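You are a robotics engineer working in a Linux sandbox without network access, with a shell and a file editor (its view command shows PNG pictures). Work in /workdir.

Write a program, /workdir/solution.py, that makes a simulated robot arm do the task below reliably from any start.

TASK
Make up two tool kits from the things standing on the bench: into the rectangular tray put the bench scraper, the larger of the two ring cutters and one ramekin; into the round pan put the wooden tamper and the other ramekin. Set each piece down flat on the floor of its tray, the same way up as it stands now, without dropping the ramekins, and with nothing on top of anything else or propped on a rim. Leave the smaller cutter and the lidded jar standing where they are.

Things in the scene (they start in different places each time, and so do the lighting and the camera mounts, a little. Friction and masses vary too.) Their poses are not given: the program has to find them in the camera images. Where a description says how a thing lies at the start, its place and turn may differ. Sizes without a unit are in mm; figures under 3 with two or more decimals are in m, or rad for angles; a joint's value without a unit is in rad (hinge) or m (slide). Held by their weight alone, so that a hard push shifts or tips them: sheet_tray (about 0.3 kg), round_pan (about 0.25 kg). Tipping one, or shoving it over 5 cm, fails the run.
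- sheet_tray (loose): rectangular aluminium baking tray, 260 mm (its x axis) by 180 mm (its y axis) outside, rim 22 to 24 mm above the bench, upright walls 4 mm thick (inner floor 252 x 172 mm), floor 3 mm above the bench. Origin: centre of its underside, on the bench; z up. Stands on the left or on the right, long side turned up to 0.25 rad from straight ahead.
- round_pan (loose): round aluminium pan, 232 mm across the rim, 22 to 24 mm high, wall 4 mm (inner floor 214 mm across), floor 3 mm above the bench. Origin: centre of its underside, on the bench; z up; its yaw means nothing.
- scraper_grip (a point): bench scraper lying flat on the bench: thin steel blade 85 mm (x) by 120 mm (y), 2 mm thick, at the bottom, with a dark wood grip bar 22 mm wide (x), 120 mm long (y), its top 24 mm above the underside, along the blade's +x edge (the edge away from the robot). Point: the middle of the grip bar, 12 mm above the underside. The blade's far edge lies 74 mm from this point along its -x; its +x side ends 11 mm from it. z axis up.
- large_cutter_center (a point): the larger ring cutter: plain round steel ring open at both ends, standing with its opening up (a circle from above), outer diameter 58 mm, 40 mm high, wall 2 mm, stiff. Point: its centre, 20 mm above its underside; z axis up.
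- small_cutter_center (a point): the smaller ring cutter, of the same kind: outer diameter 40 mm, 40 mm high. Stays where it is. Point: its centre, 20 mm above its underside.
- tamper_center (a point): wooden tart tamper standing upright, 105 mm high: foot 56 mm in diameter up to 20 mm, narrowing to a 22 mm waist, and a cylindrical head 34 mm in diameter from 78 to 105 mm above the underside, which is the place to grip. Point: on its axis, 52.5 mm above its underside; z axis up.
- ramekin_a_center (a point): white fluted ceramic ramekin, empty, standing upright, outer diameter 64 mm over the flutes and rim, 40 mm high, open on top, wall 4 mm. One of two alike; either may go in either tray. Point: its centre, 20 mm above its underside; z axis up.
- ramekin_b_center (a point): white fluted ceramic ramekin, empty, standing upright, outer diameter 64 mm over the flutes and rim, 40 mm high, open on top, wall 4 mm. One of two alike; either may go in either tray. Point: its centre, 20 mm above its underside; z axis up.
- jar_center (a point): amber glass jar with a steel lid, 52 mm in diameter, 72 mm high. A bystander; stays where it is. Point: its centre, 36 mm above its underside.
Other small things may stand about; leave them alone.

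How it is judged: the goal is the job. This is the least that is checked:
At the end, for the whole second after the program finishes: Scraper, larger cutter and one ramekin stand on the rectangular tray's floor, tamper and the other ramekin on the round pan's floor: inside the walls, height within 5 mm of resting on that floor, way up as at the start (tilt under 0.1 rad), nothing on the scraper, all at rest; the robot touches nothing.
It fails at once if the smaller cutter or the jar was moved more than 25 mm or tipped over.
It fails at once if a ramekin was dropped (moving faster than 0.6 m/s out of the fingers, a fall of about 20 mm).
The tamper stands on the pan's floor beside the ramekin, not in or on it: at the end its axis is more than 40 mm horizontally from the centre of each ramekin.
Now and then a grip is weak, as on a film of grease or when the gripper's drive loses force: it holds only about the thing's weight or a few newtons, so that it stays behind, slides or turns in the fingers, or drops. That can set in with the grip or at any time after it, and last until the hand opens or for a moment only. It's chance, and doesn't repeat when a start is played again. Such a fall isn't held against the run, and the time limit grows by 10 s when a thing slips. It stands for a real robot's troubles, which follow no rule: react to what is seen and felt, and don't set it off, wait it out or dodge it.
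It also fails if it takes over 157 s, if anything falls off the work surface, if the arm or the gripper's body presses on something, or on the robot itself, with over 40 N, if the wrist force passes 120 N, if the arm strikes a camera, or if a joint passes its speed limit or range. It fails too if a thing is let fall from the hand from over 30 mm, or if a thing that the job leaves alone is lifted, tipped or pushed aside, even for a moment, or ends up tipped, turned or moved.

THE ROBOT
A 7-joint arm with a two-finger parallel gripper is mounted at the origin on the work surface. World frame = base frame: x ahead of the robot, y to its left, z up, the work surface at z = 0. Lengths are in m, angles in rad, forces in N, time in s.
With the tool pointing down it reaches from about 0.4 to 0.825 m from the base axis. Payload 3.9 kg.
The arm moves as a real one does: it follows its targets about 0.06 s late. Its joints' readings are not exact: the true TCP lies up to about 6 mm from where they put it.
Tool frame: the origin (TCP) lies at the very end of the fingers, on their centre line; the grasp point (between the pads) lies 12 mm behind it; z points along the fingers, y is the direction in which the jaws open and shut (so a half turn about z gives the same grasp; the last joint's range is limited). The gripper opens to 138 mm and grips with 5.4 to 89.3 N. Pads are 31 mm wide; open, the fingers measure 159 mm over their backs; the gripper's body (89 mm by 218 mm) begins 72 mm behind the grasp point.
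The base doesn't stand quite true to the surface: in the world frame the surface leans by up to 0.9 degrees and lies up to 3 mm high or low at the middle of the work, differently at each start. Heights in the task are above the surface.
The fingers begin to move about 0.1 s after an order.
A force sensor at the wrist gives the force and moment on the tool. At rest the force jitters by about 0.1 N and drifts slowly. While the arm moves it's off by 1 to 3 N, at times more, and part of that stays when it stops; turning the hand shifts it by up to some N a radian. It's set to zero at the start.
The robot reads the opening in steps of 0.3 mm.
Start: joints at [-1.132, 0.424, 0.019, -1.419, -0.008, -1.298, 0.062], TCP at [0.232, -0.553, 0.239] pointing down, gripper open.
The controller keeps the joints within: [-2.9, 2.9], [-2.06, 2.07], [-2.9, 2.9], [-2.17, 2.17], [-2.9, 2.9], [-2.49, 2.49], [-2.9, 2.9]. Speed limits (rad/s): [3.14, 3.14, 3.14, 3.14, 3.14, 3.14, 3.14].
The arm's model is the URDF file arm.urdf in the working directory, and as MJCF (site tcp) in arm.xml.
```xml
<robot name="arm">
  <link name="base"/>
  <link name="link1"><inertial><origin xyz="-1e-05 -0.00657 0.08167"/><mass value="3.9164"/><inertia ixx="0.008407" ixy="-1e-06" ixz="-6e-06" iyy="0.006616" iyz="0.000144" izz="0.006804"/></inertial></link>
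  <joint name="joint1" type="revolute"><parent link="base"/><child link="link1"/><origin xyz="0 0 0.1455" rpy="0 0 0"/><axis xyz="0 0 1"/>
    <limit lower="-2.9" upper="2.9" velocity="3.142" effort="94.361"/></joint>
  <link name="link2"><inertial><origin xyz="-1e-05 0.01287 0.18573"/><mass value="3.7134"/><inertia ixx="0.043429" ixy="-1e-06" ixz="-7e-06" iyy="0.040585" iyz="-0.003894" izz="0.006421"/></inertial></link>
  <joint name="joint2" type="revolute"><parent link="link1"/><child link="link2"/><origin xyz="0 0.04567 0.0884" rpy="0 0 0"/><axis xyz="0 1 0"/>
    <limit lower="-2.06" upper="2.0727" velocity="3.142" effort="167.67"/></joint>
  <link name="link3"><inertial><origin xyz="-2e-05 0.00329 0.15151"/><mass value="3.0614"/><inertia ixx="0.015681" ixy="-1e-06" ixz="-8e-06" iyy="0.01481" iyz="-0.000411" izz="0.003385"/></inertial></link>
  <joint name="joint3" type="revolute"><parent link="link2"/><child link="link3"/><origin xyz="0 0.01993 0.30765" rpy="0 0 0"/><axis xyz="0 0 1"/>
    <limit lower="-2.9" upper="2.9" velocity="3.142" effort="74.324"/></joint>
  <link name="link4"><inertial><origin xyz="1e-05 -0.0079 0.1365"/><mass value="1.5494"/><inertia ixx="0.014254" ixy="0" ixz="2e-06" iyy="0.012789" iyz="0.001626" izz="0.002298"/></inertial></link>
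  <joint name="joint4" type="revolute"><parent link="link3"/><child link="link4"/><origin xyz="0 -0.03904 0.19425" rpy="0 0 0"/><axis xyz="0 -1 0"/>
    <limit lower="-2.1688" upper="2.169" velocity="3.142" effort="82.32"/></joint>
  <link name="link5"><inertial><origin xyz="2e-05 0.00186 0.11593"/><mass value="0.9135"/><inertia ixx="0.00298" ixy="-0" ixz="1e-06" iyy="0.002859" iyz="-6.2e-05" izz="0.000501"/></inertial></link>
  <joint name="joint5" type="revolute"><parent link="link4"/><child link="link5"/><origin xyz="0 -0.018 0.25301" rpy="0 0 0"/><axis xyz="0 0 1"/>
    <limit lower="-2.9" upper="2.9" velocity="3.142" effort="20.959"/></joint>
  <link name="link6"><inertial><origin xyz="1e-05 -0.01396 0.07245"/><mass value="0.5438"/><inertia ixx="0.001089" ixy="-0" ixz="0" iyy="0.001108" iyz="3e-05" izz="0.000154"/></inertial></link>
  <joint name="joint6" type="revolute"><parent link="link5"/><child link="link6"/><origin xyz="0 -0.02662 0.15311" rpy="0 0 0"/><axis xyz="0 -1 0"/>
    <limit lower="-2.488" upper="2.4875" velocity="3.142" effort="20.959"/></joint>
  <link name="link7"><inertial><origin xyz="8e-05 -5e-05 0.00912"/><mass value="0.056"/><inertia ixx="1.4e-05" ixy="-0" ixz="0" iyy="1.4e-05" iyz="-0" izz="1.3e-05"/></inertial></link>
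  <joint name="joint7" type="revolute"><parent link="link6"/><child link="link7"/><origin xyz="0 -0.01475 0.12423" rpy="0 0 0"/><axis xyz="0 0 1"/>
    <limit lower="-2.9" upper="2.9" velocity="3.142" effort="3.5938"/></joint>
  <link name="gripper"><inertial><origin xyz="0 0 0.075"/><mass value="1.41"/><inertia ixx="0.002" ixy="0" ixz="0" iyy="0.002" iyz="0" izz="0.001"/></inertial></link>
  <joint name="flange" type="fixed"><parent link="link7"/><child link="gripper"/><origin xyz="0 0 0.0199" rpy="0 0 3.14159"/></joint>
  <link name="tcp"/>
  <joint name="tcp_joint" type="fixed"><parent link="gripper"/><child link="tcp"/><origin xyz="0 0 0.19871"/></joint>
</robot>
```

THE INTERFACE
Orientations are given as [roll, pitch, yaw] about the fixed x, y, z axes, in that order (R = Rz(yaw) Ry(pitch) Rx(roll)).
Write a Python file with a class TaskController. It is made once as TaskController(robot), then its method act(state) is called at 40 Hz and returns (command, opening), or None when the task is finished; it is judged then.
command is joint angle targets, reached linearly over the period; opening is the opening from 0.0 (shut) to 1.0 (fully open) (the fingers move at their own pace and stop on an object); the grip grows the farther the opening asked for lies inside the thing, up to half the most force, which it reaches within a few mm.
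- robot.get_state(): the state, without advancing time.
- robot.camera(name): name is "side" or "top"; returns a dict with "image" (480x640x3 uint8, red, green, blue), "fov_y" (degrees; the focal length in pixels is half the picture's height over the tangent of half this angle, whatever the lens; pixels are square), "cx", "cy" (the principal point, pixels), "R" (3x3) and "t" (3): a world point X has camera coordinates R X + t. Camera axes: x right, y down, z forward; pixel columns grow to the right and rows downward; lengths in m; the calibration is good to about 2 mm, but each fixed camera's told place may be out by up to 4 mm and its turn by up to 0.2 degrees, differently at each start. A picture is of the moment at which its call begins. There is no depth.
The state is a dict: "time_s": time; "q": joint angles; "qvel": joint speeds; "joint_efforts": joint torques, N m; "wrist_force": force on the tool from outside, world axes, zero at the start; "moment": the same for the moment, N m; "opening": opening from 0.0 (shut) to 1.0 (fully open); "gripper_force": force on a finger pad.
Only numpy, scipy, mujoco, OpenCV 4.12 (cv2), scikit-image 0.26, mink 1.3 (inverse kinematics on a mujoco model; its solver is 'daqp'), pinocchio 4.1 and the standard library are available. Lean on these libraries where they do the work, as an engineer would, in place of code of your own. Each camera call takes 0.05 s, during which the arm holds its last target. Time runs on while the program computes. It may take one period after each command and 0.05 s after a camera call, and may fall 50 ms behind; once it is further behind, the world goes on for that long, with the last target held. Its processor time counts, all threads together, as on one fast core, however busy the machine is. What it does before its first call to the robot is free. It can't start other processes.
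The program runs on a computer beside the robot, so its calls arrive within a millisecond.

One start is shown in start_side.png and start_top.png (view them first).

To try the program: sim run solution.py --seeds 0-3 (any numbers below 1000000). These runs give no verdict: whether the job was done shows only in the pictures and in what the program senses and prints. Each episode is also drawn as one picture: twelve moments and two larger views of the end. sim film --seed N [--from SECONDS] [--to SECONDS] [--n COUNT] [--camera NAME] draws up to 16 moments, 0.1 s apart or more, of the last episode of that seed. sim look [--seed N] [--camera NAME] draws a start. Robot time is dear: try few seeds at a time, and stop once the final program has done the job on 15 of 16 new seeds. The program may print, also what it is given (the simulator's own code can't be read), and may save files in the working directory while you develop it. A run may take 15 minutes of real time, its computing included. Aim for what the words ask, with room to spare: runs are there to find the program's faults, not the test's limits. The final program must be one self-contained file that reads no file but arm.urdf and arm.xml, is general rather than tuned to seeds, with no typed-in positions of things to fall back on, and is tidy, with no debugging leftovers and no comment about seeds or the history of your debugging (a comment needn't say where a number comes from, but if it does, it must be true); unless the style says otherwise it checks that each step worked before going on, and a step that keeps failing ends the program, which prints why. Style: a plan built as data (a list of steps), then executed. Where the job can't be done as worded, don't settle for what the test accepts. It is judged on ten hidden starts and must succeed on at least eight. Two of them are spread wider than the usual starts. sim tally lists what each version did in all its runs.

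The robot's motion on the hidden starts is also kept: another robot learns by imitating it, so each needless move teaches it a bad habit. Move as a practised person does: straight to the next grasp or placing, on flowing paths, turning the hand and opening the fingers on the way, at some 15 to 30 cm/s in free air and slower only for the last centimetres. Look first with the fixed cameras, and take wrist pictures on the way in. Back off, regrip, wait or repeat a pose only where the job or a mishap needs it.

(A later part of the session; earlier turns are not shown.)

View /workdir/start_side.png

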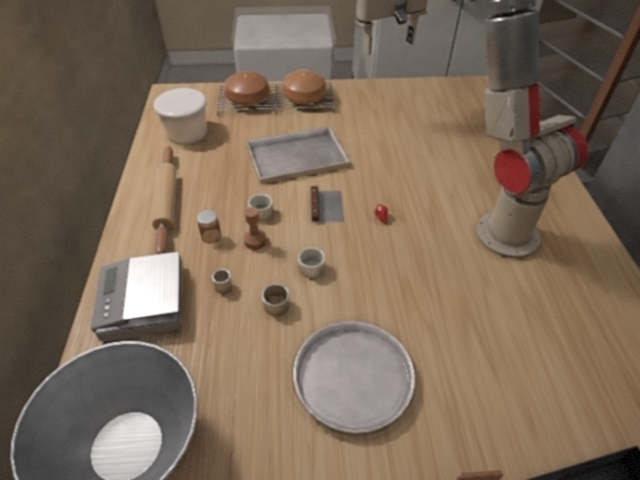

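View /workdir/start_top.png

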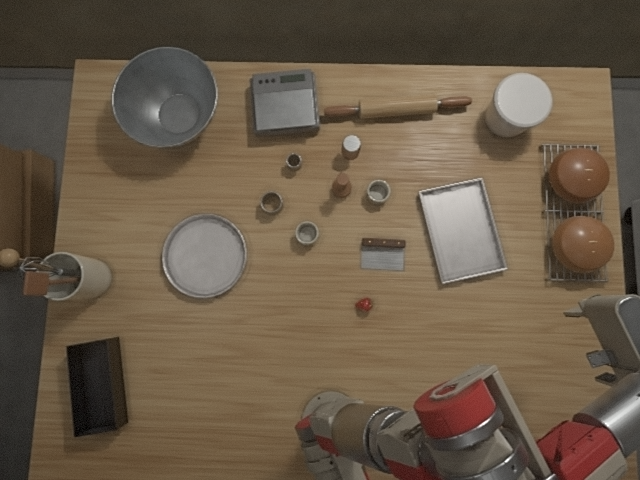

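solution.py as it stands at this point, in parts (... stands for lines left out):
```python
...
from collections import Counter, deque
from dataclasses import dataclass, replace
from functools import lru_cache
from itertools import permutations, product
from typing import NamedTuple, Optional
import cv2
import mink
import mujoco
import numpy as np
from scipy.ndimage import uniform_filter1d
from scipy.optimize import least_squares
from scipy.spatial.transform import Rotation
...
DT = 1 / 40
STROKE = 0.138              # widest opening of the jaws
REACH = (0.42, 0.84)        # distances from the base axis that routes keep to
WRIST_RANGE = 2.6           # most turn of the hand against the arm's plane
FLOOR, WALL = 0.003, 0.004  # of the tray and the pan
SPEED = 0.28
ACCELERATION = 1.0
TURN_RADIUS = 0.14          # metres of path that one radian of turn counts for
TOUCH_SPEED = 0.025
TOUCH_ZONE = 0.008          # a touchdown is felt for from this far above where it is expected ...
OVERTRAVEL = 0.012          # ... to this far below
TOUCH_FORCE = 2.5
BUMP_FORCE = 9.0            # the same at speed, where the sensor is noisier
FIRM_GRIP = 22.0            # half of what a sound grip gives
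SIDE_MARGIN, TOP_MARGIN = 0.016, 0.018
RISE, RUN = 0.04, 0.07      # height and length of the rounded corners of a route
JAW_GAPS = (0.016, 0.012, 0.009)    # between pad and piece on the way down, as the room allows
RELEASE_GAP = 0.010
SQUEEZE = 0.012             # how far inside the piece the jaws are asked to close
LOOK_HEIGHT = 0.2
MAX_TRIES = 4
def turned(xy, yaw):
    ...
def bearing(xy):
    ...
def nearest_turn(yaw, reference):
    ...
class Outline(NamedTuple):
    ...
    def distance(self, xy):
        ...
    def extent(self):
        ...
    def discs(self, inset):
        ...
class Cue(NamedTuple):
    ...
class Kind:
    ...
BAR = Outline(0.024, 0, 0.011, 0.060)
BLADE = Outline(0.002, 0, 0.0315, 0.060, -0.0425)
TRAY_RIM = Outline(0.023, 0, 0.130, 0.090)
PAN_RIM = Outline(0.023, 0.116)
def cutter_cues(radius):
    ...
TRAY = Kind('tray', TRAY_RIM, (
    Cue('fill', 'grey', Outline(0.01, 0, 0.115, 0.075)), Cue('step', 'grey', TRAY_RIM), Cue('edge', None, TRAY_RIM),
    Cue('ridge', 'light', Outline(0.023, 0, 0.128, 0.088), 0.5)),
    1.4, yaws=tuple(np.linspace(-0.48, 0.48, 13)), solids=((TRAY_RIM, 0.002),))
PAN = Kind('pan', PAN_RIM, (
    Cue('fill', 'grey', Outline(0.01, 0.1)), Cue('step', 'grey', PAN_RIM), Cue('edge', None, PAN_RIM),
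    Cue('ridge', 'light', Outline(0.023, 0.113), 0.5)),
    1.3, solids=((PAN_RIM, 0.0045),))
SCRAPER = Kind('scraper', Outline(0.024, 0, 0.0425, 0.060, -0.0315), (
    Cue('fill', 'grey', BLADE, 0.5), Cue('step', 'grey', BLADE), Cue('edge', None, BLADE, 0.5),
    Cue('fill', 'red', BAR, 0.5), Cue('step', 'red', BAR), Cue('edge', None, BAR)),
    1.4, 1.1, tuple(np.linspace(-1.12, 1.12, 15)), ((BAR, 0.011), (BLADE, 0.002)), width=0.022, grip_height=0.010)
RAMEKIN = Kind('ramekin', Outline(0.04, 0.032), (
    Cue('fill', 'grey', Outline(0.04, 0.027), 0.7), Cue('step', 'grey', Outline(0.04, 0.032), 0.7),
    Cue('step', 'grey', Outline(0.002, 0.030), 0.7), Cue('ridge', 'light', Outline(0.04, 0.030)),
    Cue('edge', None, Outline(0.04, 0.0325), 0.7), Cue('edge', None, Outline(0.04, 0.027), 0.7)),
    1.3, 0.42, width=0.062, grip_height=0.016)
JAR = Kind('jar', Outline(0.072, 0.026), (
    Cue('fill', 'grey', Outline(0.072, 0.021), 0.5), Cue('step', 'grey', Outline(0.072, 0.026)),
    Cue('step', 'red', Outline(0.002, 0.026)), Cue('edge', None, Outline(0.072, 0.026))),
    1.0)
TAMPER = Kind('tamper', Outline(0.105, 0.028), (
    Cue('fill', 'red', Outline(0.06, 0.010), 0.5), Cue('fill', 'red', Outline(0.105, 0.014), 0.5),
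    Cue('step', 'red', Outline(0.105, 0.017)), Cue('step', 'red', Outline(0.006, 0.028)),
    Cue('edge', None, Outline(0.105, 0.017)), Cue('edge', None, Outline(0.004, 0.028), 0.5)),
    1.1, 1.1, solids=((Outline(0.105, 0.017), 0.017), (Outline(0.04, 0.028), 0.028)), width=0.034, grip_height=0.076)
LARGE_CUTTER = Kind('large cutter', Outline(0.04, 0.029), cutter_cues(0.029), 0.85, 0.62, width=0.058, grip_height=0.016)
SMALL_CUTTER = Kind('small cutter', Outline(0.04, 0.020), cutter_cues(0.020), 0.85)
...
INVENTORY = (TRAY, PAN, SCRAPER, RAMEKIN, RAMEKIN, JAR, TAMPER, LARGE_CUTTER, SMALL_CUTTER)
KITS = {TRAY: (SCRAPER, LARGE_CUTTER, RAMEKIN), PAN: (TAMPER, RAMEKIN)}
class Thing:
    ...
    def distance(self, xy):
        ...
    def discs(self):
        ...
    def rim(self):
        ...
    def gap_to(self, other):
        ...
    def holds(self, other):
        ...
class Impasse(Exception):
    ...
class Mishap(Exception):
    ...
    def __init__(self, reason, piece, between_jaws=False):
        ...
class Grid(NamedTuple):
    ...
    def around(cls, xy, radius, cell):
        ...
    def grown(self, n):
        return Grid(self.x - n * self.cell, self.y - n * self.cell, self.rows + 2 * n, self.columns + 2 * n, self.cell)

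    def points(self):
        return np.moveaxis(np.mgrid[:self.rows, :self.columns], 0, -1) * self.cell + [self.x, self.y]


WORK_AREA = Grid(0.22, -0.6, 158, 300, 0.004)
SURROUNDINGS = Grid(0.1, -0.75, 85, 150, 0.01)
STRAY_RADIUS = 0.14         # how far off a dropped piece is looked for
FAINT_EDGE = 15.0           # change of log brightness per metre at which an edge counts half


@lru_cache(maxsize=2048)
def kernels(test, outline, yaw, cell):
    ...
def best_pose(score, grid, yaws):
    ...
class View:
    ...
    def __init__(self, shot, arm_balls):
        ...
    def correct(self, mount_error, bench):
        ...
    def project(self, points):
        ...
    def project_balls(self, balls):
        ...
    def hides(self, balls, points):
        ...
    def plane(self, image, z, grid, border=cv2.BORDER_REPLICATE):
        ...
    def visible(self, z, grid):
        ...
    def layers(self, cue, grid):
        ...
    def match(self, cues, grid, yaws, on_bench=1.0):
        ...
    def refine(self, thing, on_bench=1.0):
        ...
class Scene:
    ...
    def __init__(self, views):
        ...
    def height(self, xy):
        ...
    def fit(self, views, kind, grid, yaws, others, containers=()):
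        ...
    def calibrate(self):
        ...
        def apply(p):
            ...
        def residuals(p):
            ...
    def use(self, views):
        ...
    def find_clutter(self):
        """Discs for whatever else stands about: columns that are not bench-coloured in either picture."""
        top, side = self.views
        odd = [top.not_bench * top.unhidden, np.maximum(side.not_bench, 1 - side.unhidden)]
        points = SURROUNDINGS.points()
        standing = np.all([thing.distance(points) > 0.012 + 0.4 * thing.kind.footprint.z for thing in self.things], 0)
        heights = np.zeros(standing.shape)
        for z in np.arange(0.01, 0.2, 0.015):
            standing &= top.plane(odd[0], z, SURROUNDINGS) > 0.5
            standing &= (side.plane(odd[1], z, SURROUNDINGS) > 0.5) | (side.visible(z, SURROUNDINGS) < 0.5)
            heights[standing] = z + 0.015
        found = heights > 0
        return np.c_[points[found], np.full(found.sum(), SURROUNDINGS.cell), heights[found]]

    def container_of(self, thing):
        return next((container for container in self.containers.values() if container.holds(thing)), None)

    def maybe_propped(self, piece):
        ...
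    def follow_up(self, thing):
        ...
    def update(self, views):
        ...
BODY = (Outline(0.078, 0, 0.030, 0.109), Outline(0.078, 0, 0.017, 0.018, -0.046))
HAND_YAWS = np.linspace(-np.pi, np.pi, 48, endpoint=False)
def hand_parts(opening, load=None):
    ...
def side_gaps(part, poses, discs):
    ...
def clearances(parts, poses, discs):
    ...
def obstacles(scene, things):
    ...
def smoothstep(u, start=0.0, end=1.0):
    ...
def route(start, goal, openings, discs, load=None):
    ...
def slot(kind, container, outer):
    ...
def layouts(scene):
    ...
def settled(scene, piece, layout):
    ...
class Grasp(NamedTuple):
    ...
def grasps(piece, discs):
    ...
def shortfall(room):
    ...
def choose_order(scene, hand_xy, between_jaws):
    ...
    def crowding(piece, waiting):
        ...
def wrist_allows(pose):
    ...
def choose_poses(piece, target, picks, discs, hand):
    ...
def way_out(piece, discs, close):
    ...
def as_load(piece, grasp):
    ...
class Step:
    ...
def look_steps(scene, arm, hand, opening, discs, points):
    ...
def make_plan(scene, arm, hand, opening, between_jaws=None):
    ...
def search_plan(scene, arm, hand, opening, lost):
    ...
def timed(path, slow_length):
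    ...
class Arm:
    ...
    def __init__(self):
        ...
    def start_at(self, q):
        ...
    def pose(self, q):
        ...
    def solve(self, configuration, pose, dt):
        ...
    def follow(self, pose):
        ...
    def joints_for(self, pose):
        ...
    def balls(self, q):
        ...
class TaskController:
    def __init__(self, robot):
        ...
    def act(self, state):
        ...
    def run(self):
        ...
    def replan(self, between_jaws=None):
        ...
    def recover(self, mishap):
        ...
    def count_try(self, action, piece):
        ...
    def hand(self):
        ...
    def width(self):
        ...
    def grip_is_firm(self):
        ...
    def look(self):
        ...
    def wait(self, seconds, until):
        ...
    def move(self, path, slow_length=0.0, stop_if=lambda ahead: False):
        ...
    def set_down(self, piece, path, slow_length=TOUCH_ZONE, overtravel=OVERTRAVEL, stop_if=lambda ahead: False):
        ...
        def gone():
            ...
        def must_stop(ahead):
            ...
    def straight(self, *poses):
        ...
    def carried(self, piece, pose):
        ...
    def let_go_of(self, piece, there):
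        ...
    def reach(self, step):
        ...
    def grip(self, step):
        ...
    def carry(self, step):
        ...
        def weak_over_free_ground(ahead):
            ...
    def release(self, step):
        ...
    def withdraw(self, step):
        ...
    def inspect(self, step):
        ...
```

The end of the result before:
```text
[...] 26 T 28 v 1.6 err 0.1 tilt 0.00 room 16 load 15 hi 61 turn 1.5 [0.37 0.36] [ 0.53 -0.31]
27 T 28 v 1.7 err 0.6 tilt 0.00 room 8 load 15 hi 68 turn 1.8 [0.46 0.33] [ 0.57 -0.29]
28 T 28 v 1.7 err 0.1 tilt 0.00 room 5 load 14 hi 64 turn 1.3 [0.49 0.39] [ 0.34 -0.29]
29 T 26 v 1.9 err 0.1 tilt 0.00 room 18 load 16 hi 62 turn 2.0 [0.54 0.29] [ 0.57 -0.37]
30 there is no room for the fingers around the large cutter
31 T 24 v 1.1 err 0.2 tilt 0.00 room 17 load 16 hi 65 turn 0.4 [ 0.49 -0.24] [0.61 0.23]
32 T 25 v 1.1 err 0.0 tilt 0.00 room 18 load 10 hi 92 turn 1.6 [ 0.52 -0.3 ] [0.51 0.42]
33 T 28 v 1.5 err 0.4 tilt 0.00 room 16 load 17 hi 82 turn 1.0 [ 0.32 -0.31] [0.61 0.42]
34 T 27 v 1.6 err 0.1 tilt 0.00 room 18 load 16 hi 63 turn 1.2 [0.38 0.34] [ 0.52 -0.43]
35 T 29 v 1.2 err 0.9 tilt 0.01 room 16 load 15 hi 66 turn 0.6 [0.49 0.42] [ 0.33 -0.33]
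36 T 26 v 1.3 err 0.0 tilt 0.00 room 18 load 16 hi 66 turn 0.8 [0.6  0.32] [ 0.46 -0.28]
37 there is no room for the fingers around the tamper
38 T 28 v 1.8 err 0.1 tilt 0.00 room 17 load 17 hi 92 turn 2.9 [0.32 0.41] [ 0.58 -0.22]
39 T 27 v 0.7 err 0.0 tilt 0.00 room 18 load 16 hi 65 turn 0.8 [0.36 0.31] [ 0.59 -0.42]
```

```bash
cd /workdir; python - <<'E'
exec(open('dev/ed.py').read())
rep("""        found = heights > 0
""","""        found = heights > 0
        # Two views make a wide thing seem as tall as it is wide; such things count as just below the hand's body.
        _, labels, stats, _ = cv2.connectedComponentsWithStats(np.uint8(found))
        wide = stats[labels, cv2.CC_STAT_AREA] * SURROUNDINGS.cell ** 2 > 0.008
        heights[wide] = np.minimum(heights[wide], 0.085)
""")
save()
E
sed -i 's/SURROUNDINGS = Grid(0.1, -0.75, 85, 150, 0.01)/SURROUNDINGS = Grid(0.1, -0.75, 90, 150, 0.01)/' solution.py
python dev/stress.py 0 | awk '$10<14 || /no room/'; echo; python dev/stress.py 1 | awk '$11<14 || $17>3 || /no room/'
```

```bash
cd /workdir; cat solution.py; awk 'length>120{print FILENAME": "FNR}' solution.py
```

```text

0 T 26 v 1.6 err 0.1 tilt 0.00 room 9 load 14 hi 92 turn 1.2 [ 0.6  -0.26] [0.4  0.33]
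2 T 26 v 1.3 err 0.0 tilt 0.00 room 11 load 16 hi 61 turn 1.8 [ 0.57 -0.29] [0.5  0.42]
8 T 27 v 1.4 err 0.0 tilt 0.00 room 9 load 16 hi 98 turn 1.2 [ 0.5  -0.32] [0.37 0.31]
12 T 27 v 1.0 err 0.0 tilt 0.00 room 8 load 16 hi 66 turn 1.4 [ 0.43 -0.29] [0.39 0.42]
14 T 29 v 1.9 err 0.1 tilt 0.00 room 9 load 13 hi 71 turn 1.3 [ 0.4  -0.46] [0.62 0.23]
16 T 26 v 1.8 err 0.1 tilt 0.00 room 9 load 15 hi 62 turn 1.6 [ 0.57 -0.27] [0.47 0.33]
18 T 24 v 1.8 err 0.1 tilt 0.00 room 11 load 16 hi 105 turn 1.6 [0.54 0.26] [ 0.56 -0.27]
19 T 28 v 1.1 err 0.0 tilt 0.00 room 10 load 15 hi 67 turn 1.3 [0.36 0.46] [ 0.45 -0.29]
24 T 28 v 1.2 err 0.0 tilt 0.00 room 12 load 17 hi 65 turn 2.2 [ 0.62 -0.45] [0.32 0.37]
27 T 28 v 1.6 err 1.8 tilt 0.02 room 12 load 16 hi 60 turn 2.1 [0.31 0.28] [ 0.44 -0.27]
31 T 29 v 1.7 err 1.5 tilt 0.01 room 9 load 14 hi 104 turn 0.9 [ 0.36 -0.23] [0.33 0.38]
32 T 31 v 1.6 err 0.1 tilt 0.00 room 18 load 16 hi 92 turn 4.1 [0.31 0.46] [ 0.48 -0.39]
35 T 25 v 1.2 err 0.0 tilt 0.00 room 12 load 12 hi 92 turn 0.9 [ 0.51 -0.35] [0.54 0.22]
38 T 25 v 1.0 err 0.4 tilt 0.00 room 12 load 17 hi 95 turn 0.3 [0.58 0.35] [ 0.53 -0.24]
```

```text
"""Make up two tool kits: scraper, large cutter and a ramekin in the tray, tamper and a ramekin in the pan.

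The fixed cameras find the things (Scene), make_plan() turns what was seen into a list of steps, and
TaskController carries the steps out, checking each one. After a mishap it looks again and plans anew.

A pose is [x, y, z, yaw] of the TCP with the tool pointing down. In plans z is the height above the bench.
"""
from collections import Counter, deque
from dataclasses import dataclass, replace
from functools import lru_cache
from itertools import permutations, product
from typing import NamedTuple, Optional

import cv2
import mink
import mujoco
import numpy as np
from scipy.ndimage import uniform_filter1d
from scipy.optimize import least_squares
from scipy.spatial.transform import Rotation

cv2.setNumThreads(1)

DT = 1 / 40
STROKE = 0.138              # widest opening of the jaws
REACH = (0.42, 0.84)        # distances from the base axis that routes keep to
WRIST_RANGE = 2.6           # most turn of the hand against the arm's plane
FLOOR, WALL = 0.003, 0.004  # of the tray and the pan

SPEED = 0.28
ACCELERATION = 1.0
TURN_RADIUS = 0.14          # metres of path that one radian of turn counts for
TOUCH_SPEED = 0.025
TOUCH_ZONE = 0.008          # a touchdown is felt for from this far above where it is expected ...
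OVERTRAVEL = 0.012          # ... to this far below
TOUCH_FORCE = 2.5
BUMP_FORCE = 9.0            # the same at speed, where the sensor is noisier
FIRM_GRIP = 22.0            # half of what a sound grip gives

SIDE_MARGIN, TOP_MARGIN = 0.016, 0.018
RISE, RUN = 0.04, 0.07      # height and length of the rounded corners of a route
JAW_GAPS = (0.016, 0.012, 0.009)    # between pad and piece on the way down, as the room allows
RELEASE_GAP = 0.010
SQUEEZE = 0.012             # how far inside the piece the jaws are asked to close
LOOK_HEIGHT = 0.2
MAX_TRIES = 4


# ---------------------------------------------------------------- things

def turned(xy, yaw):
    """Points (..., 2) turned about the origin."""
    xy = np.asarray(xy)
    c, s = np.cos(yaw), np.sin(yaw)
    return np.stack([c * xy[..., 0] - s * xy[..., 1], s * xy[..., 0] + c * xy[..., 1]], -1)


def bearing(xy):
    return np.arctan2(xy[..., 1], xy[..., 0])


def nearest_turn(yaw, reference):
    return reference + (yaw - reference + np.pi) % (2 * np.pi) - np.pi


class Outline(NamedTuple):
    """A horizontal rounded rectangle at height z; a circle if it has no straight sides."""
    z: float
    radius: float = 0.0
    half_x: float = 0.0
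    half_y: float = 0.0
    x: float = 0.0
    y: float = 0.0

    def distance(self, xy):
        """Signed distance of points from the outline, negative inside."""
        dx = np.abs(xy[..., 0] - self.x) - self.half_x
        dy = np.abs(xy[..., 1] - self.y) - self.half_y
        return np.hypot(np.maximum(dx, 0), np.maximum(dy, 0)) + np.minimum(np.maximum(dx, dy), 0) - self.radius

    @property
    def extent(self):
        return np.hypot(abs(self.x) + self.half_x, abs(self.y) + self.half_y) + self.radius

    def discs(self, inset):
        """Rows of (x, y, radius, top): a chain of discs along the inside of the outline."""
        if self.radius:
            angles = np.arange(0, 2 * np.pi, 0.012 / self.radius)
            xy = turned([self.radius - inset, 0], angles) if inset < self.radius else np.zeros((1, 2))
        else:
            corners = np.array([[1, 1], [-1, 1], [-1, -1], [1, -1]]) * [self.half_x - inset, self.half_y - inset]
            xy = np.vstack([np.linspace(a, b, int(np.linalg.norm(b - a) / 0.012) + 1, endpoint=False)
                            for a, b in zip(corners, np.roll(corners, 1, 0))])
        return np.c_[xy + [self.x, self.y], np.tile([inset, self.z], (len(xy), 1))]


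class Cue(NamedTuple):
    """Something a kind of thing shows in a picture, along or inside one of its outlines.

    fill: the channel is high inside. step: higher inside than outside. ridge: high on the line only.
    edge: any change of light or colour across the line.
    """
    test: str
    channel: Optional[str]
    outline: Outline
    weight: float = 1.0


@dataclass(frozen=True, eq=False)
class Kind:
    name: str
    footprint: Outline      # its z is the thing's height
    cues: tuple
    least_score: float      # of a fair match on the bench
    least_score_inside: float = 1.0     # the same in a tray, where being grey tells nothing
    yaws: tuple = (0.0,)    # turns tried at the first search
    solids: tuple = ()      # (outline, disc radius) pairs, if the footprint is not a fair solid
    width: float = 0.0      # between the jaws
    grip_height: float = 0.0


BAR = Outline(0.024, 0, 0.011, 0.060)
BLADE = Outline(0.002, 0, 0.0315, 0.060, -0.0425)
TRAY_RIM = Outline(0.023, 0, 0.130, 0.090)
PAN_RIM = Outline(0.023, 0.116)


def cutter_cues(radius):
    return (Cue('ridge', 'grey', Outline(0.04, radius - 0.001), 2), Cue('ridge', 'light', Outline(0.04, radius - 0.001)),
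            Cue('edge', None, Outline(0.04, radius - 0.0035)), Cue('edge', None, Outline(0.04, radius + 0.001), 0.5),
            Cue('edge', None, Outline(0.001, radius), 0.5))


TRAY = Kind('tray', TRAY_RIM, (
    Cue('fill', 'grey', Outline(0.01, 0, 0.115, 0.075)), Cue('step', 'grey', TRAY_RIM), Cue('edge', None, TRAY_RIM),
    Cue('ridge', 'light', Outline(0.023, 0, 0.128, 0.088), 0.5)),
    1.4, yaws=tuple(np.linspace(-0.48, 0.48, 13)), solids=((TRAY_RIM, 0.002),))
PAN = Kind('pan', PAN_RIM, (
    Cue('fill', 'grey', Outline(0.01, 0.1)), Cue('step', 'grey', PAN_RIM), Cue('edge', None, PAN_RIM),
    Cue('ridge', 'light', Outline(0.023, 0.113), 0.5)),
    1.3, solids=((PAN_RIM, 0.0045),))
SCRAPER = Kind('scraper', Outline(0.024, 0, 0.0425, 0.060, -0.0315), (
    Cue('fill', 'grey', BLADE, 0.5), Cue('step', 'grey', BLADE), Cue('edge', None, BLADE, 0.5),
    Cue('fill', 'red', BAR, 0.5), Cue('step', 'red', BAR), Cue('edge', None, BAR)),
    1.4, 1.1, tuple(np.linspace(-1.12, 1.12, 15)), ((BAR, 0.011), (BLADE, 0.002)), width=0.022, grip_height=0.010)
RAMEKIN = Kind('ramekin', Outline(0.04, 0.032), (
    Cue('fill', 'grey', Outline(0.04, 0.027), 0.7), Cue('step', 'grey', Outline(0.04, 0.032), 0.7),
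    Cue('step', 'grey', Outline(0.002, 0.030), 0.7), Cue('ridge', 'light', Outline(0.04, 0.030)),
    Cue('edge', None, Outline(0.04, 0.0325), 0.7), Cue('edge', None, Outline(0.04, 0.027), 0.7)),
    1.3, 0.42, width=0.062, grip_height=0.016)
JAR = Kind('jar', Outline(0.072, 0.026), (
    Cue('fill', 'grey', Outline(0.072, 0.021), 0.5), Cue('step', 'grey', Outline(0.072, 0.026)),
    Cue('step', 'red', Outline(0.002, 0.026)), Cue('edge', None, Outline(0.072, 0.026))),
    1.0)
TAMPER = Kind('tamper', Outline(0.105, 0.028), (
    Cue('fill', 'red', Outline(0.06, 0.010), 0.5), Cue('fill', 'red', Outline(0.105, 0.014), 0.5),
    Cue('step', 'red', Outline(0.105, 0.017)), Cue('step', 'red', Outline(0.006, 0.028)),
    Cue('edge', None, Outline(0.105, 0.017)), Cue('edge', None, Outline(0.004, 0.028), 0.5)),
    1.1, 1.1, solids=((Outline(0.105, 0.017), 0.017), (Outline(0.04, 0.028), 0.028)), width=0.034, grip_height=0.076)
LARGE_CUTTER = Kind('large cutter', Outline(0.04, 0.029), cutter_cues(0.029), 0.85, 0.62, width=0.058, grip_height=0.016)
SMALL_CUTTER = Kind('small cutter', Outline(0.04, 0.020), cutter_cues(0.020), 0.85)

# Most distinct first: the ground a found thing covers is closed to the later searches.
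INVENTORY = (TRAY, PAN, SCRAPER, RAMEKIN, RAMEKIN, JAR, TAMPER, LARGE_CUTTER, SMALL_CUTTER)
KITS = {TRAY: (SCRAPER, LARGE_CUTTER, RAMEKIN), PAN: (TAMPER, RAMEKIN)}


@dataclass(eq=False)
class Thing:
    kind: Kind
    xy: np.ndarray
    yaw: float = 0.0
    z: float = 0.0          # of its underside
    astray: bool = False    # dropped or knocked: it may stand tilted, so it is to be set down anew

    def distance(self, xy):
        return self.kind.footprint.distance(turned(xy - self.xy, -self.yaw))

    def discs(self):
        """The thing as upright cylinders, in rows of (x, y, radius, top)."""
        solids = self.kind.solids or ((self.kind.footprint, self.kind.footprint.radius),)
        rows = np.vstack([outline.discs(radius) for outline, radius in solids])
        return np.c_[self.xy + turned(rows[:, :2], self.yaw), rows[:, 2], rows[:, 3] + self.z]

    def rim(self):
        """Points around the thing that must be in view for it to be recognised."""
        rows = self.kind.footprint.discs(-0.005)
        return np.c_[self.xy + turned(rows[:, :2], self.yaw), rows[:, 3] / 2]

    def gap_to(self, other):
        discs = other.discs()
        return np.min(self.distance(discs[:, :2]) - discs[:, 2])

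    def holds(self, other):
        """Whether the other thing is wholly inside the walls of this one."""
        discs = other.discs()
        return np.max(self.distance(discs[:, :2]) + discs[:, 2]) < 0


class Impasse(Exception):
    """The job cannot be finished."""


class Mishap(Exception):
    """A step did not work. If `between_jaws`, the piece stands where the hand has just set it."""

    def __init__(self, reason, piece, between_jaws=False):
        super().__init__(reason)
        self.piece, self.between_jaws = piece, between_jaws


# ---------------------------------------------------------------- seeing

class Grid(NamedTuple):
    """Square cells on the bench; rows run along x, columns along y."""
    x: float
    y: float
    rows: int
    columns: int
    cell: float

    @classmethod
    def around(cls, xy, radius, cell):
        return cls(xy[0], xy[1], 1, 1, cell).grown(round(radius / cell))

    def grown(self, n):
        return Grid(self.x - n * self.cell, self.y - n * self.cell, self.rows + 2 * n, self.columns + 2 * n, self.cell)

    def points(self):
        return np.moveaxis(np.mgrid[:self.rows, :self.columns], 0, -1) * self.cell + [self.x, self.y]


WORK_AREA = Grid(0.22, -0.6, 158, 300, 0.004)
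SURROUNDINGS = Grid(0.1, -0.75, 90, 150, 0.01)
STRAY_RADIUS = 0.14         # how far off a dropped piece is looked for
FAINT_EDGE = 15.0           # change of log brightness per metre at which an edge counts half


@lru_cache(maxsize=2048)
def kernels(test, outline, yaw, cell):
    """The filter kernels of a cue, one for each layer that View.layers() gives."""
    d = outline.distance(turned(Grid.around((0, 0), outline.extent + 0.01, cell).points(), -yaw))
    u = d / max(0.002 if test == 'edge' else 0.003, 0.7 * cell)
    band = np.exp(-u * u / 2)
    if test == 'fill':
        inside = np.clip(0.5 - d / cell, 0, 1)
        result = [inside / inside.sum()]
    elif test == 'edge':
        nx, ny = np.gradient(d / cell)
        result = [band / band.sum() * (nx * nx - ny * ny), band / band.sum() * 2 * nx * ny]
    else:
        wave = band * (-u if test == 'step' else 1 - u * u)
        high, low = np.maximum(wave, 0), np.maximum(-wave, 0)
        result = [high / high.sum() - low / low.sum()]
    return [k.astype(np.float32) for k in result]


def best_pose(score, grid, yaws):
    """Place, yaw and score of the peak of a (yaw, row, column) map, interpolated between the cells."""
    index = np.unravel_index(score.argmax(), score.shape)
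    peak = np.array(index, float)
    for axis, i in enumerate(index):
        if 0 < i < score.shape[axis] - 1:
            a, b, c = score[index[:axis] + (slice(i - 1, i + 2),) + index[axis + 1:]]
            peak[axis] += 0.5 * (a - c) / (a - 2 * b + c - 1e-9)
    return peak[1:] * grid.cell + [grid.x, grid.y], np.interp(peak[0], range(len(yaws)), yaws), float(score[index])


class View:
    """One picture, as colour channels that can be resampled on planes parallel to the bench."""

    def __init__(self, shot, arm_balls):
        image = shot['image']
        focal = image.shape[0] / 2 / np.tan(np.radians(shot['fov_y']) / 2)
        self.intrinsics = np.array([[focal, 0, shot['cx']], [0, focal, shot['cy']], [0, 0, 1]])
        self.rotation, self.eye = shot['R'], -shot['R'].T @ shot['t']
        self.correct(np.zeros(6), np.zeros(3))

        # Ratios of colours hardly change in shadow; they are measured against the bench's own wood.
        r, g, b = cv2.split(np.log(cv2.GaussianBlur(image.astype(np.float32), (0, 0), 0.6) + 4))
        warm = r - b
        red = r - g - 0.3 * warm
        wood_warm, wood_red = (float(np.median(self.plane(m, 0, WORK_AREA))) for m in (warm, red))
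        grey = np.clip((wood_warm - warm) / (0.8 * wood_warm), 0, 1)
        red = (red - wood_red) / 0.06
        too_red_for_wood = cv2.dilate(np.uint8(red > 4.5), np.ones((7, 7)))
        self.channels = {'light': (r + g + b) / 3, 'warm': warm, 'grey': grey,
                         'red': np.clip(red, 0, 1) * (1 - too_red_for_wood)}
        self.not_bench = np.float32((grey > 0.6) | (red > 0.7))

        self.arm_balls = arm_balls
        self.unhidden = np.ones(image.shape[:2], np.float32)
        for pixel, radius in zip(*self.project_balls(arm_balls)):
            cv2.circle(self.unhidden, tuple(pixel.astype(int)), int(radius), 0, -1)

    def correct(self, mount_error, bench):
        """Allow for the camera's shift and turn, and measure z from the plane bench @ (x, y, 1)."""
        rotation = self.rotation @ Rotation.from_rotvec(mount_error[3:]).as_matrix()
        shear = np.eye(4)
        shear[2, [0, 1, 3]] = bench
        self.projection = self.intrinsics @ np.c_[rotation, -rotation @ (self.eye + mount_error[:3])] @ shear

    def project(self, points):
        p = points @ self.projection[:, :3].T + self.projection[:, 3]
        return p[..., :2] / p[..., 2:]

    def project_balls(self, balls):
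        depth = (balls[:, :3] - self.eye) @ self.rotation[2]
        return self.project(balls[:, :3]), self.intrinsics[0, 0] * balls[:, 3] / np.maximum(depth, 0.1)

    def hides(self, balls, points):
        """Whether any of the balls covers any of the points in this picture."""
        centres, radii = self.project_balls(balls)
        return np.any(np.linalg.norm(self.project(points)[:, None] - centres, axis=-1) < radii)

    def plane(self, image, z, grid, border=cv2.BORDER_REPLICATE):
        cell_to_world = np.array([[0, grid.cell, grid.x], [grid.cell, 0, grid.y], [0, 0, z], [0, 0, 1]])
        return cv2.warpPerspective(image, self.projection @ cell_to_world, (grid.columns, grid.rows),
                                   flags=cv2.INTER_LINEAR | cv2.WARP_INVERSE_MAP, borderMode=border)

    def visible(self, z, grid):
        return self.plane(self.unhidden, z, grid, cv2.BORDER_CONSTANT)

    def layers(self, cue, grid):
        """The cue's channel or, for an edge, the doubled-angle form of the gradient's direction."""
        if cue.test != 'edge':
            return [self.plane(self.channels[cue.channel], cue.outline.z, grid)]
        cos2, sin2, power = 0, 0, FAINT_EDGE ** 2
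        for channel in ('light', 'warm'):
            layer = self.plane(self.channels[channel], cue.outline.z, grid)
            gx, gy = (cv2.Sobel(layer, -1, *order, scale=1 / (8 * grid.cell)) for order in ((0, 1), (1, 0)))
< truncated lines 332-744 >
...    pick = grasp.pose + np.r_[along, 0, 0]
        clear = grasp.pose + np.r_[shift, 0.5 * np.linalg.norm(shift), 0]

        if regrip:
            reach = np.c_[[hand, pick], [opening, opening]]
        else:
            reach = route(hand, pick, (opening, grasp.opening), np.vstack([discs, piece.discs()]))
        carry = route(clear, place, (kind.width, kind.width), discs, as_load(piece, grasp.pose))
        steps += [Step('reach', piece, reach),
                  Step('grip', piece),
                  Step('carry', piece, np.vstack([np.r_[pick, kind.width], carry]), target),
                  Step('release', piece)]
        hand, opening, future[piece] = place, kind.width + 2 * RELEASE_GAP, target
    if steps or between_jaws:
        rims = np.vstack([future[piece].rim() for piece in scene.pieces])
        steps += look_steps(scene, arm, hand, opening, obstacles(scene, future.values()), rims)
    return steps


def search_plan(scene, arm, hand, opening, lost):
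    """The steps to find a piece that has gone astray."""
    around = np.vstack([Outline(0, radius).discs(0.001)[:, [0, 1, 3]] for radius in (0.03, 0.09)]) + np.r_[lost.xy, 0]
    discs = np.vstack([obstacles(scene, scene.things), [*lost.xy, 0.08, lost.kind.footprint.z]])
    return look_steps(scene, arm, hand, opening, discs, around)


def timed(path, slow_length):
    """The path sampled once a period at a smooth pace, the last `slow_length` of it at touching speed."""
    metric = np.array([1, 1, 1, TURN_RADIUS, 0])
    knots = np.r_[0, np.cumsum(np.linalg.norm(np.diff(path, axis=0) * metric, axis=1) + 1e-7)]
    s, ds = np.linspace(0, knots[-1], int(knots[-1] / 0.002) + 8, retstep=True)
    rows = np.stack([np.interp(s, knots, column) for column in path.T], 1)

    heading = uniform_filter1d(np.gradient(rows * metric, ds, axis=0), 11, axis=0, mode='nearest')
    curvature = np.linalg.norm(np.gradient(heading, ds, axis=0), axis=1)
    arriving = (TOUCH_SPEED ** 2 if slow_length else 0) + 0.6 * ACCELERATION * np.maximum(s[-1] - s - slow_length, 0)
    squared = np.min([np.full_like(s, SPEED ** 2), 1.2 * ACCELERATION / (curvature + 1e-6),
                      0.8 * ACCELERATION * s, arriving], 0)
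    squared[-1] = 0
    gain = 2 * ACCELERATION * s
    squared = np.minimum.accumulate(squared - gain) + gain
    squared = np.minimum.accumulate((squared + gain)[::-1])[::-1] - gain
    speed = np.sqrt(np.maximum(squared, 0))

    times = np.r_[0, np.cumsum(2 * ds / (speed[1:] + speed[:-1]))]
    progress = uniform_filter1d(np.interp(np.arange(-DT, times[-1] + 2.5 * DT, DT), times, s), 3, mode='nearest')[2:]
    return np.stack([np.interp(progress, s, column) for column in rows.T], 1)


# ---------------------------------------------------------------- doing

class Arm:
    """Kinematics of the arm with its tool pointing down."""

    def __init__(self):
        model = mujoco.MjModel.from_xml_path('arm.xml')
        self.commanded, self.scratch = mink.Configuration(model), mink.Configuration(model)
        self.tool = mink.FrameTask('tcp', 'site', position_cost=1.0, orientation_cost=0.2, lm_damping=0.1)
        self.elbow = mink.PostureTask(model, cost=[0, 0, 0.02, 0, 0, 0, 0])
        self.limits = [mink.ConfigurationLimit(model, min_distance_from_limits=0.03),
                       mink.VelocityLimit(model, {model.joint(i).name: 2.2 for i in range(model.njnt)})]

    def start_at(self, q):
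        self.commanded.update(q)
        self.elbow.set_target(q)

    def pose(self, q):
        self.scratch.update(q)
        frame = self.scratch.get_transform_frame_to_world('tcp', 'site')
        position = frame.translation()
        return np.r_[position, nearest_turn(frame.rotation().compute_yaw_radians(), bearing(position))]

    def solve(self, configuration, pose, dt):
        rotation = mink.SO3.from_rpy_radians(np.pi, 0, pose[3])
        self.tool.set_target(mink.SE3.from_rotation_and_translation(rotation, pose[:3]))
        velocity = mink.solve_ik(configuration, [self.tool, self.elbow], dt, 'daqp', 1e-5, limits=self.limits)
        configuration.integrate_inplace(velocity, dt)
        return configuration.q

    def follow(self, pose):
        """Joint targets for the next period."""
        self.solve(self.commanded, pose, DT / 2)
        return self.solve(self.commanded, pose, DT / 2)

    def joints_for(self, pose):
        """Joint angles for a pose, roughly."""
        self.scratch.update(np.r_[bearing(pose), self.elbow.target_q[1:6], bearing(pose) - pose[3]])
        for _ in range(3):
            self.solve(self.scratch, pose, 0.25)
        return self.scratch.q

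    def balls(self, q):
        """Rows of (x, y, z, radius) that cover the arm, to tell what it hides."""
        tcp = self.pose(q)
        joints = np.vstack([[0, 0, 0], self.scratch.data.xpos[1:]])
        links = np.vstack([np.linspace(a, b, 5) for a, b in zip(joints, joints[1:])])
        hand = [[*(tcp[:2] + turned([0, y], tcp[3])), tcp[2] + z] for y in (-0.08, 0, 0.08) for z in (0.03, 0.09, 0.14)]
        return np.vstack([np.c_[links, np.linspace(0.11, 0.06, len(links))], np.c_[hand, np.full(len(hand), 0.055)]])


class TaskController:
    def __init__(self, robot):
        self.robot = robot
        self.arm = Arm()
        self.state = self.scene = None
        self.pose, self.opening = None, STROKE      # as commanded
        self.grasp = self.held_width = None         # pose and opening with which a piece was gripped
        self.tries = Counter()
        self.pad_forces = deque(maxlen=4)
        self.program = self.run()

    def act(self, state):
        self.state = state
        self.pad_forces.append(state['gripper_force'])
        try:
            next(self.program)
        except StopIteration:
            return None
        return self.arm.follow(self.pose), float(np.clip(self.opening / STROKE, 0, 1))

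    def run(self):
        """The whole job. This and the steps it calls yield once a period, with pose and opening set."""
        self.arm.start_at(self.state['q'])
        self.pose = self.arm.pose(self.state['q'])
        try:
            self.scene = Scene(self.look())
            plan = self.replan()
            while plan:
                try:
                    for step in plan:
                        yield from getattr(self, step.action)(step)
                    plan = self.replan()
                except Mishap as mishap:
                    print(f'{self.state["time_s"]:.1f} s: {mishap}.')
                    plan = yield from self.recover(mishap)
            print('Both kits are made up.')
        except Impasse as impasse:
            print(f'Giving up: {impasse}.')

    def replan(self, between_jaws=None):
        return make_plan(self.scene, self.arm, self.hand(), self.opening, between_jaws)

    def recover(self, mishap):
        """Open the jaws and return a plan: to grip again on the spot, or else to look for the piece."""
        piece = mishap.piece
        self.opening = max(self.opening, piece.kind.width + 2 * RELEASE_GAP)
        yield from self.wait(0.6, lambda: self.width() > self.opening - 0.008)
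        if mishap.between_jaws:
            return self.replan(piece)
        piece.astray = True
        return search_plan(self.scene, self.arm, self.hand(), self.opening, piece)

    def count_try(self, action, piece):
        self.tries[action, piece] += 1
        if self.tries[action, piece] > MAX_TRIES:
            raise Impasse(f'{MAX_TRIES} tries to {action} the {piece.kind.name} have failed')

    # Senses

    def hand(self):
        """The commanded pose, with z above the bench."""
        return self.pose - [0, 0, self.scene.height(self.pose[:2]), 0]

    def width(self):
        return self.state['opening'] * STROKE

    def grip_is_firm(self):
        return self.state['gripper_force'] > FIRM_GRIP

    def look(self):
        balls = self.arm.balls(self.state['q'])
        return [View(self.robot.camera(name), balls) for name in ('top', 'side')]

    # Motions

    def wait(self, seconds, until):
        for _ in range(round(seconds / DT)):
            if until():
                break
            yield

    def move(self, path, slow_length=0.0, stop_if=lambda ahead: False):
        """Follow a path until it ends ('end'), the hand meets something on its way down ('contact'),
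        or stop_if(the pose at which the hand could stop) holds ('stopped')."""
        path = path.copy()
        path[:, 2] += self.scene.height(path[:, :2])
        path[0, :4] = self.pose
        forces = deque(maxlen=10)
        for row in timed(path, slow_length):
            stride = row[:4] - self.pose
            self.pose = row[:4]
            if self.held_width is None:
                self.opening = row[4]
            yield
            forces.append(self.state['wrist_force'][2])
            sinking = -stride[2] / DT
            if sinking > 0 and np.linalg.norm(row[:2] - path[-1, :2]) < 0.004:
                if forces[-1] - np.median(forces) > (TOUCH_FORCE if sinking < 1.5 * TOUCH_SPEED else BUMP_FORCE):
                    self.pose[2] = self.arm.pose(self.state['q'])[2]
                    return 'contact'
            periods = int(np.linalg.norm(stride[:3]) / DT / (ACCELERATION * DT))
            if stop_if(self.pose + stride * periods / 2):
                for share in np.linspace(1, 0, periods + 2)[1:-1]:
                    self.pose = self.pose + share * stride
                    yield
                return 'stopped'
        return 'end'

    def set_down(self, piece, path, slow_length=TOUCH_ZONE, overtravel=OVERTRAVEL, stop_if=lambda ahead: False):
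        """Take the held piece along a path and on down until it stands; return as move() does."""
        def gone():
            return self.width() < self.held_width - 0.004 or max(self.pad_forces) < 0.2

        def must_stop(ahead):
            nonlocal last_held
            last_held = self.arm.pose(self.state['q'])
            return gone() or stop_if(ahead)

        last_held = self.pose
        path = np.vstack([path, path[-1] - [0, 0, overtravel, 0, 0]])
        outcome = yield from self.move(path, slow_length + overtravel, must_stop)
        if gone():
            self.let_go_of(piece, self.carried(piece, last_held))
            raise Mishap(f'the {piece.kind.name} slipped out of the fingers', piece)
        return outcome

    def straight(self, *poses):
        """A path from where the hand is through the poses."""
        return np.c_[[self.hand(), *poses], np.full(len(poses) + 1, self.opening)]

    def carried(self, piece, pose):
        """The held piece as it would stand below the hand at that pose."""
        turn = pose[3] - self.grasp[3]
        below = Thing(piece.kind, pose[:2] + turned(piece.xy - self.grasp[:2], turn),
                      piece.yaw + turn if piece.kind is SCRAPER else 0.0)
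        return replace(below, z=FLOOR) if self.scene.container_of(below) else below

    def let_go_of(self, piece, there):
        piece.xy, piece.yaw, piece.z = there.xy, there.yaw, there.z
        self.held_width = None

    # Steps

    def reach(self, step):
        """Bring the open jaws down around the piece."""
        self.count_try('place', step.piece)
        if (yield from self.move(step.path)) == 'contact':
            if self.hand()[2] - step.path[-1, 2] > 0.008 and not self.scene.maybe_propped(step.piece):
                raise Mishap(f'the fingers met something on the way to the {step.piece.kind.name}', step.piece)
            yield from self.move(self.straight(self.hand() + [0, 0, 0.004, 0]))

    def grip(self, step):
        kind = step.piece.kind
        self.opening = kind.width - SQUEEZE
        yield from self.wait(0.6, lambda: self.grip_is_firm() and self.width() < kind.width + 0.004)
        if abs(self.width() - kind.width) > 0.006:
            raise Mishap(f'the jaws closed to {1000 * self.width():.0f} mm on the {kind.name}', step.piece)
        if not self.grip_is_firm():
            raise Mishap(f'the grip on the {kind.name} is weak', step.piece, between_jaws=True)
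        self.held_width, self.grasp = self.width(), self.hand()

    def carry(self, step):
        """Take the piece to its slot and lower it until it stands."""
        piece, kind, goal = step.piece, step.piece.kind, step.path[-1, :4]
        others = [thing for thing in self.scene.things if thing is not piece]
        discs = obstacles(self.scene, others)

        def weak_over_free_ground(ahead):
            if self.grip_is_firm():
                return False
            below = self.carried(piece, ahead)
            return np.linalg.norm(below.xy - piece.xy) < 0.005 or (
                np.min(below.distance(discs[:, :2]) - discs[:, 2]) > 0.012 and not below.z)

        outcome = yield from self.set_down(piece, step.path, stop_if=weak_over_free_ground)
        if outcome == 'stopped':
            x, y, _, yaw = self.hand()
            lowest = self.grasp[2] - piece.z + self.carried(piece, self.hand()).z
            yield from self.set_down(piece, self.straight([x, y, lowest, yaw]), overtravel=0.002)
            self.let_go_of(piece, self.carried(piece, self.hand()))
            raise Mishap(f'the grip on the {kind.name} went weak', piece, between_jaws=True)

        early = self.hand()[2] - goal[2]
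        if early > TOUCH_ZONE + 0.002:
            # It has slid down in the fingers, or it stands on something: feel again, away from anything that high.
            shift = np.r_[way_out(step.target, discs[np.abs(discs[:, 3] - FLOOR - early) < 0.008], 0.03), 0, 0]
            lifted = self.hand() + [0, 0, 0.008, 0]
            yield from self.set_down(piece, self.straight(lifted, lifted + shift, goal + shift), early + 0.008)
            if self.hand()[2] - FLOOR > kind.footprint.z + 0.004:
                yield from self.set_down(piece, step.path[::-1][1:])
                self.let_go_of(piece, piece)
                raise Mishap(f'something is in the place meant for the {kind.name}', piece)
        piece.astray = self.hand()[2] - goal[2] > 0.016     # as high as a rim: the next look will tell where it is

    def release(self, step):
        clear = self.held_width + 0.006
        self.let_go_of(step.piece, self.carried(step.piece, self.hand()))
        self.opening = step.piece.kind.width + 2 * RELEASE_GAP
        yield from self.wait(0.8, lambda: self.width() > clear)
        if self.width() <= clear:
            raise Mishap(f'the jaws did not open from the {step.piece.kind.name}', step.piece)

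    def withdraw(self, step):
        yield from self.move(step.path)

    def inspect(self, step):
        """See where everything stands now."""
        yield
        for piece in self.scene.update(self.look()):
            self.count_try('find', piece)
            raise Mishap(f'the {piece.kind.name} is not to be seen standing upright', piece)
solution.py: 129
solution.py: 160
solution.py: 394
solution.py: 466
solution.py: 581
solution.py: 618
solution.py: 635
```

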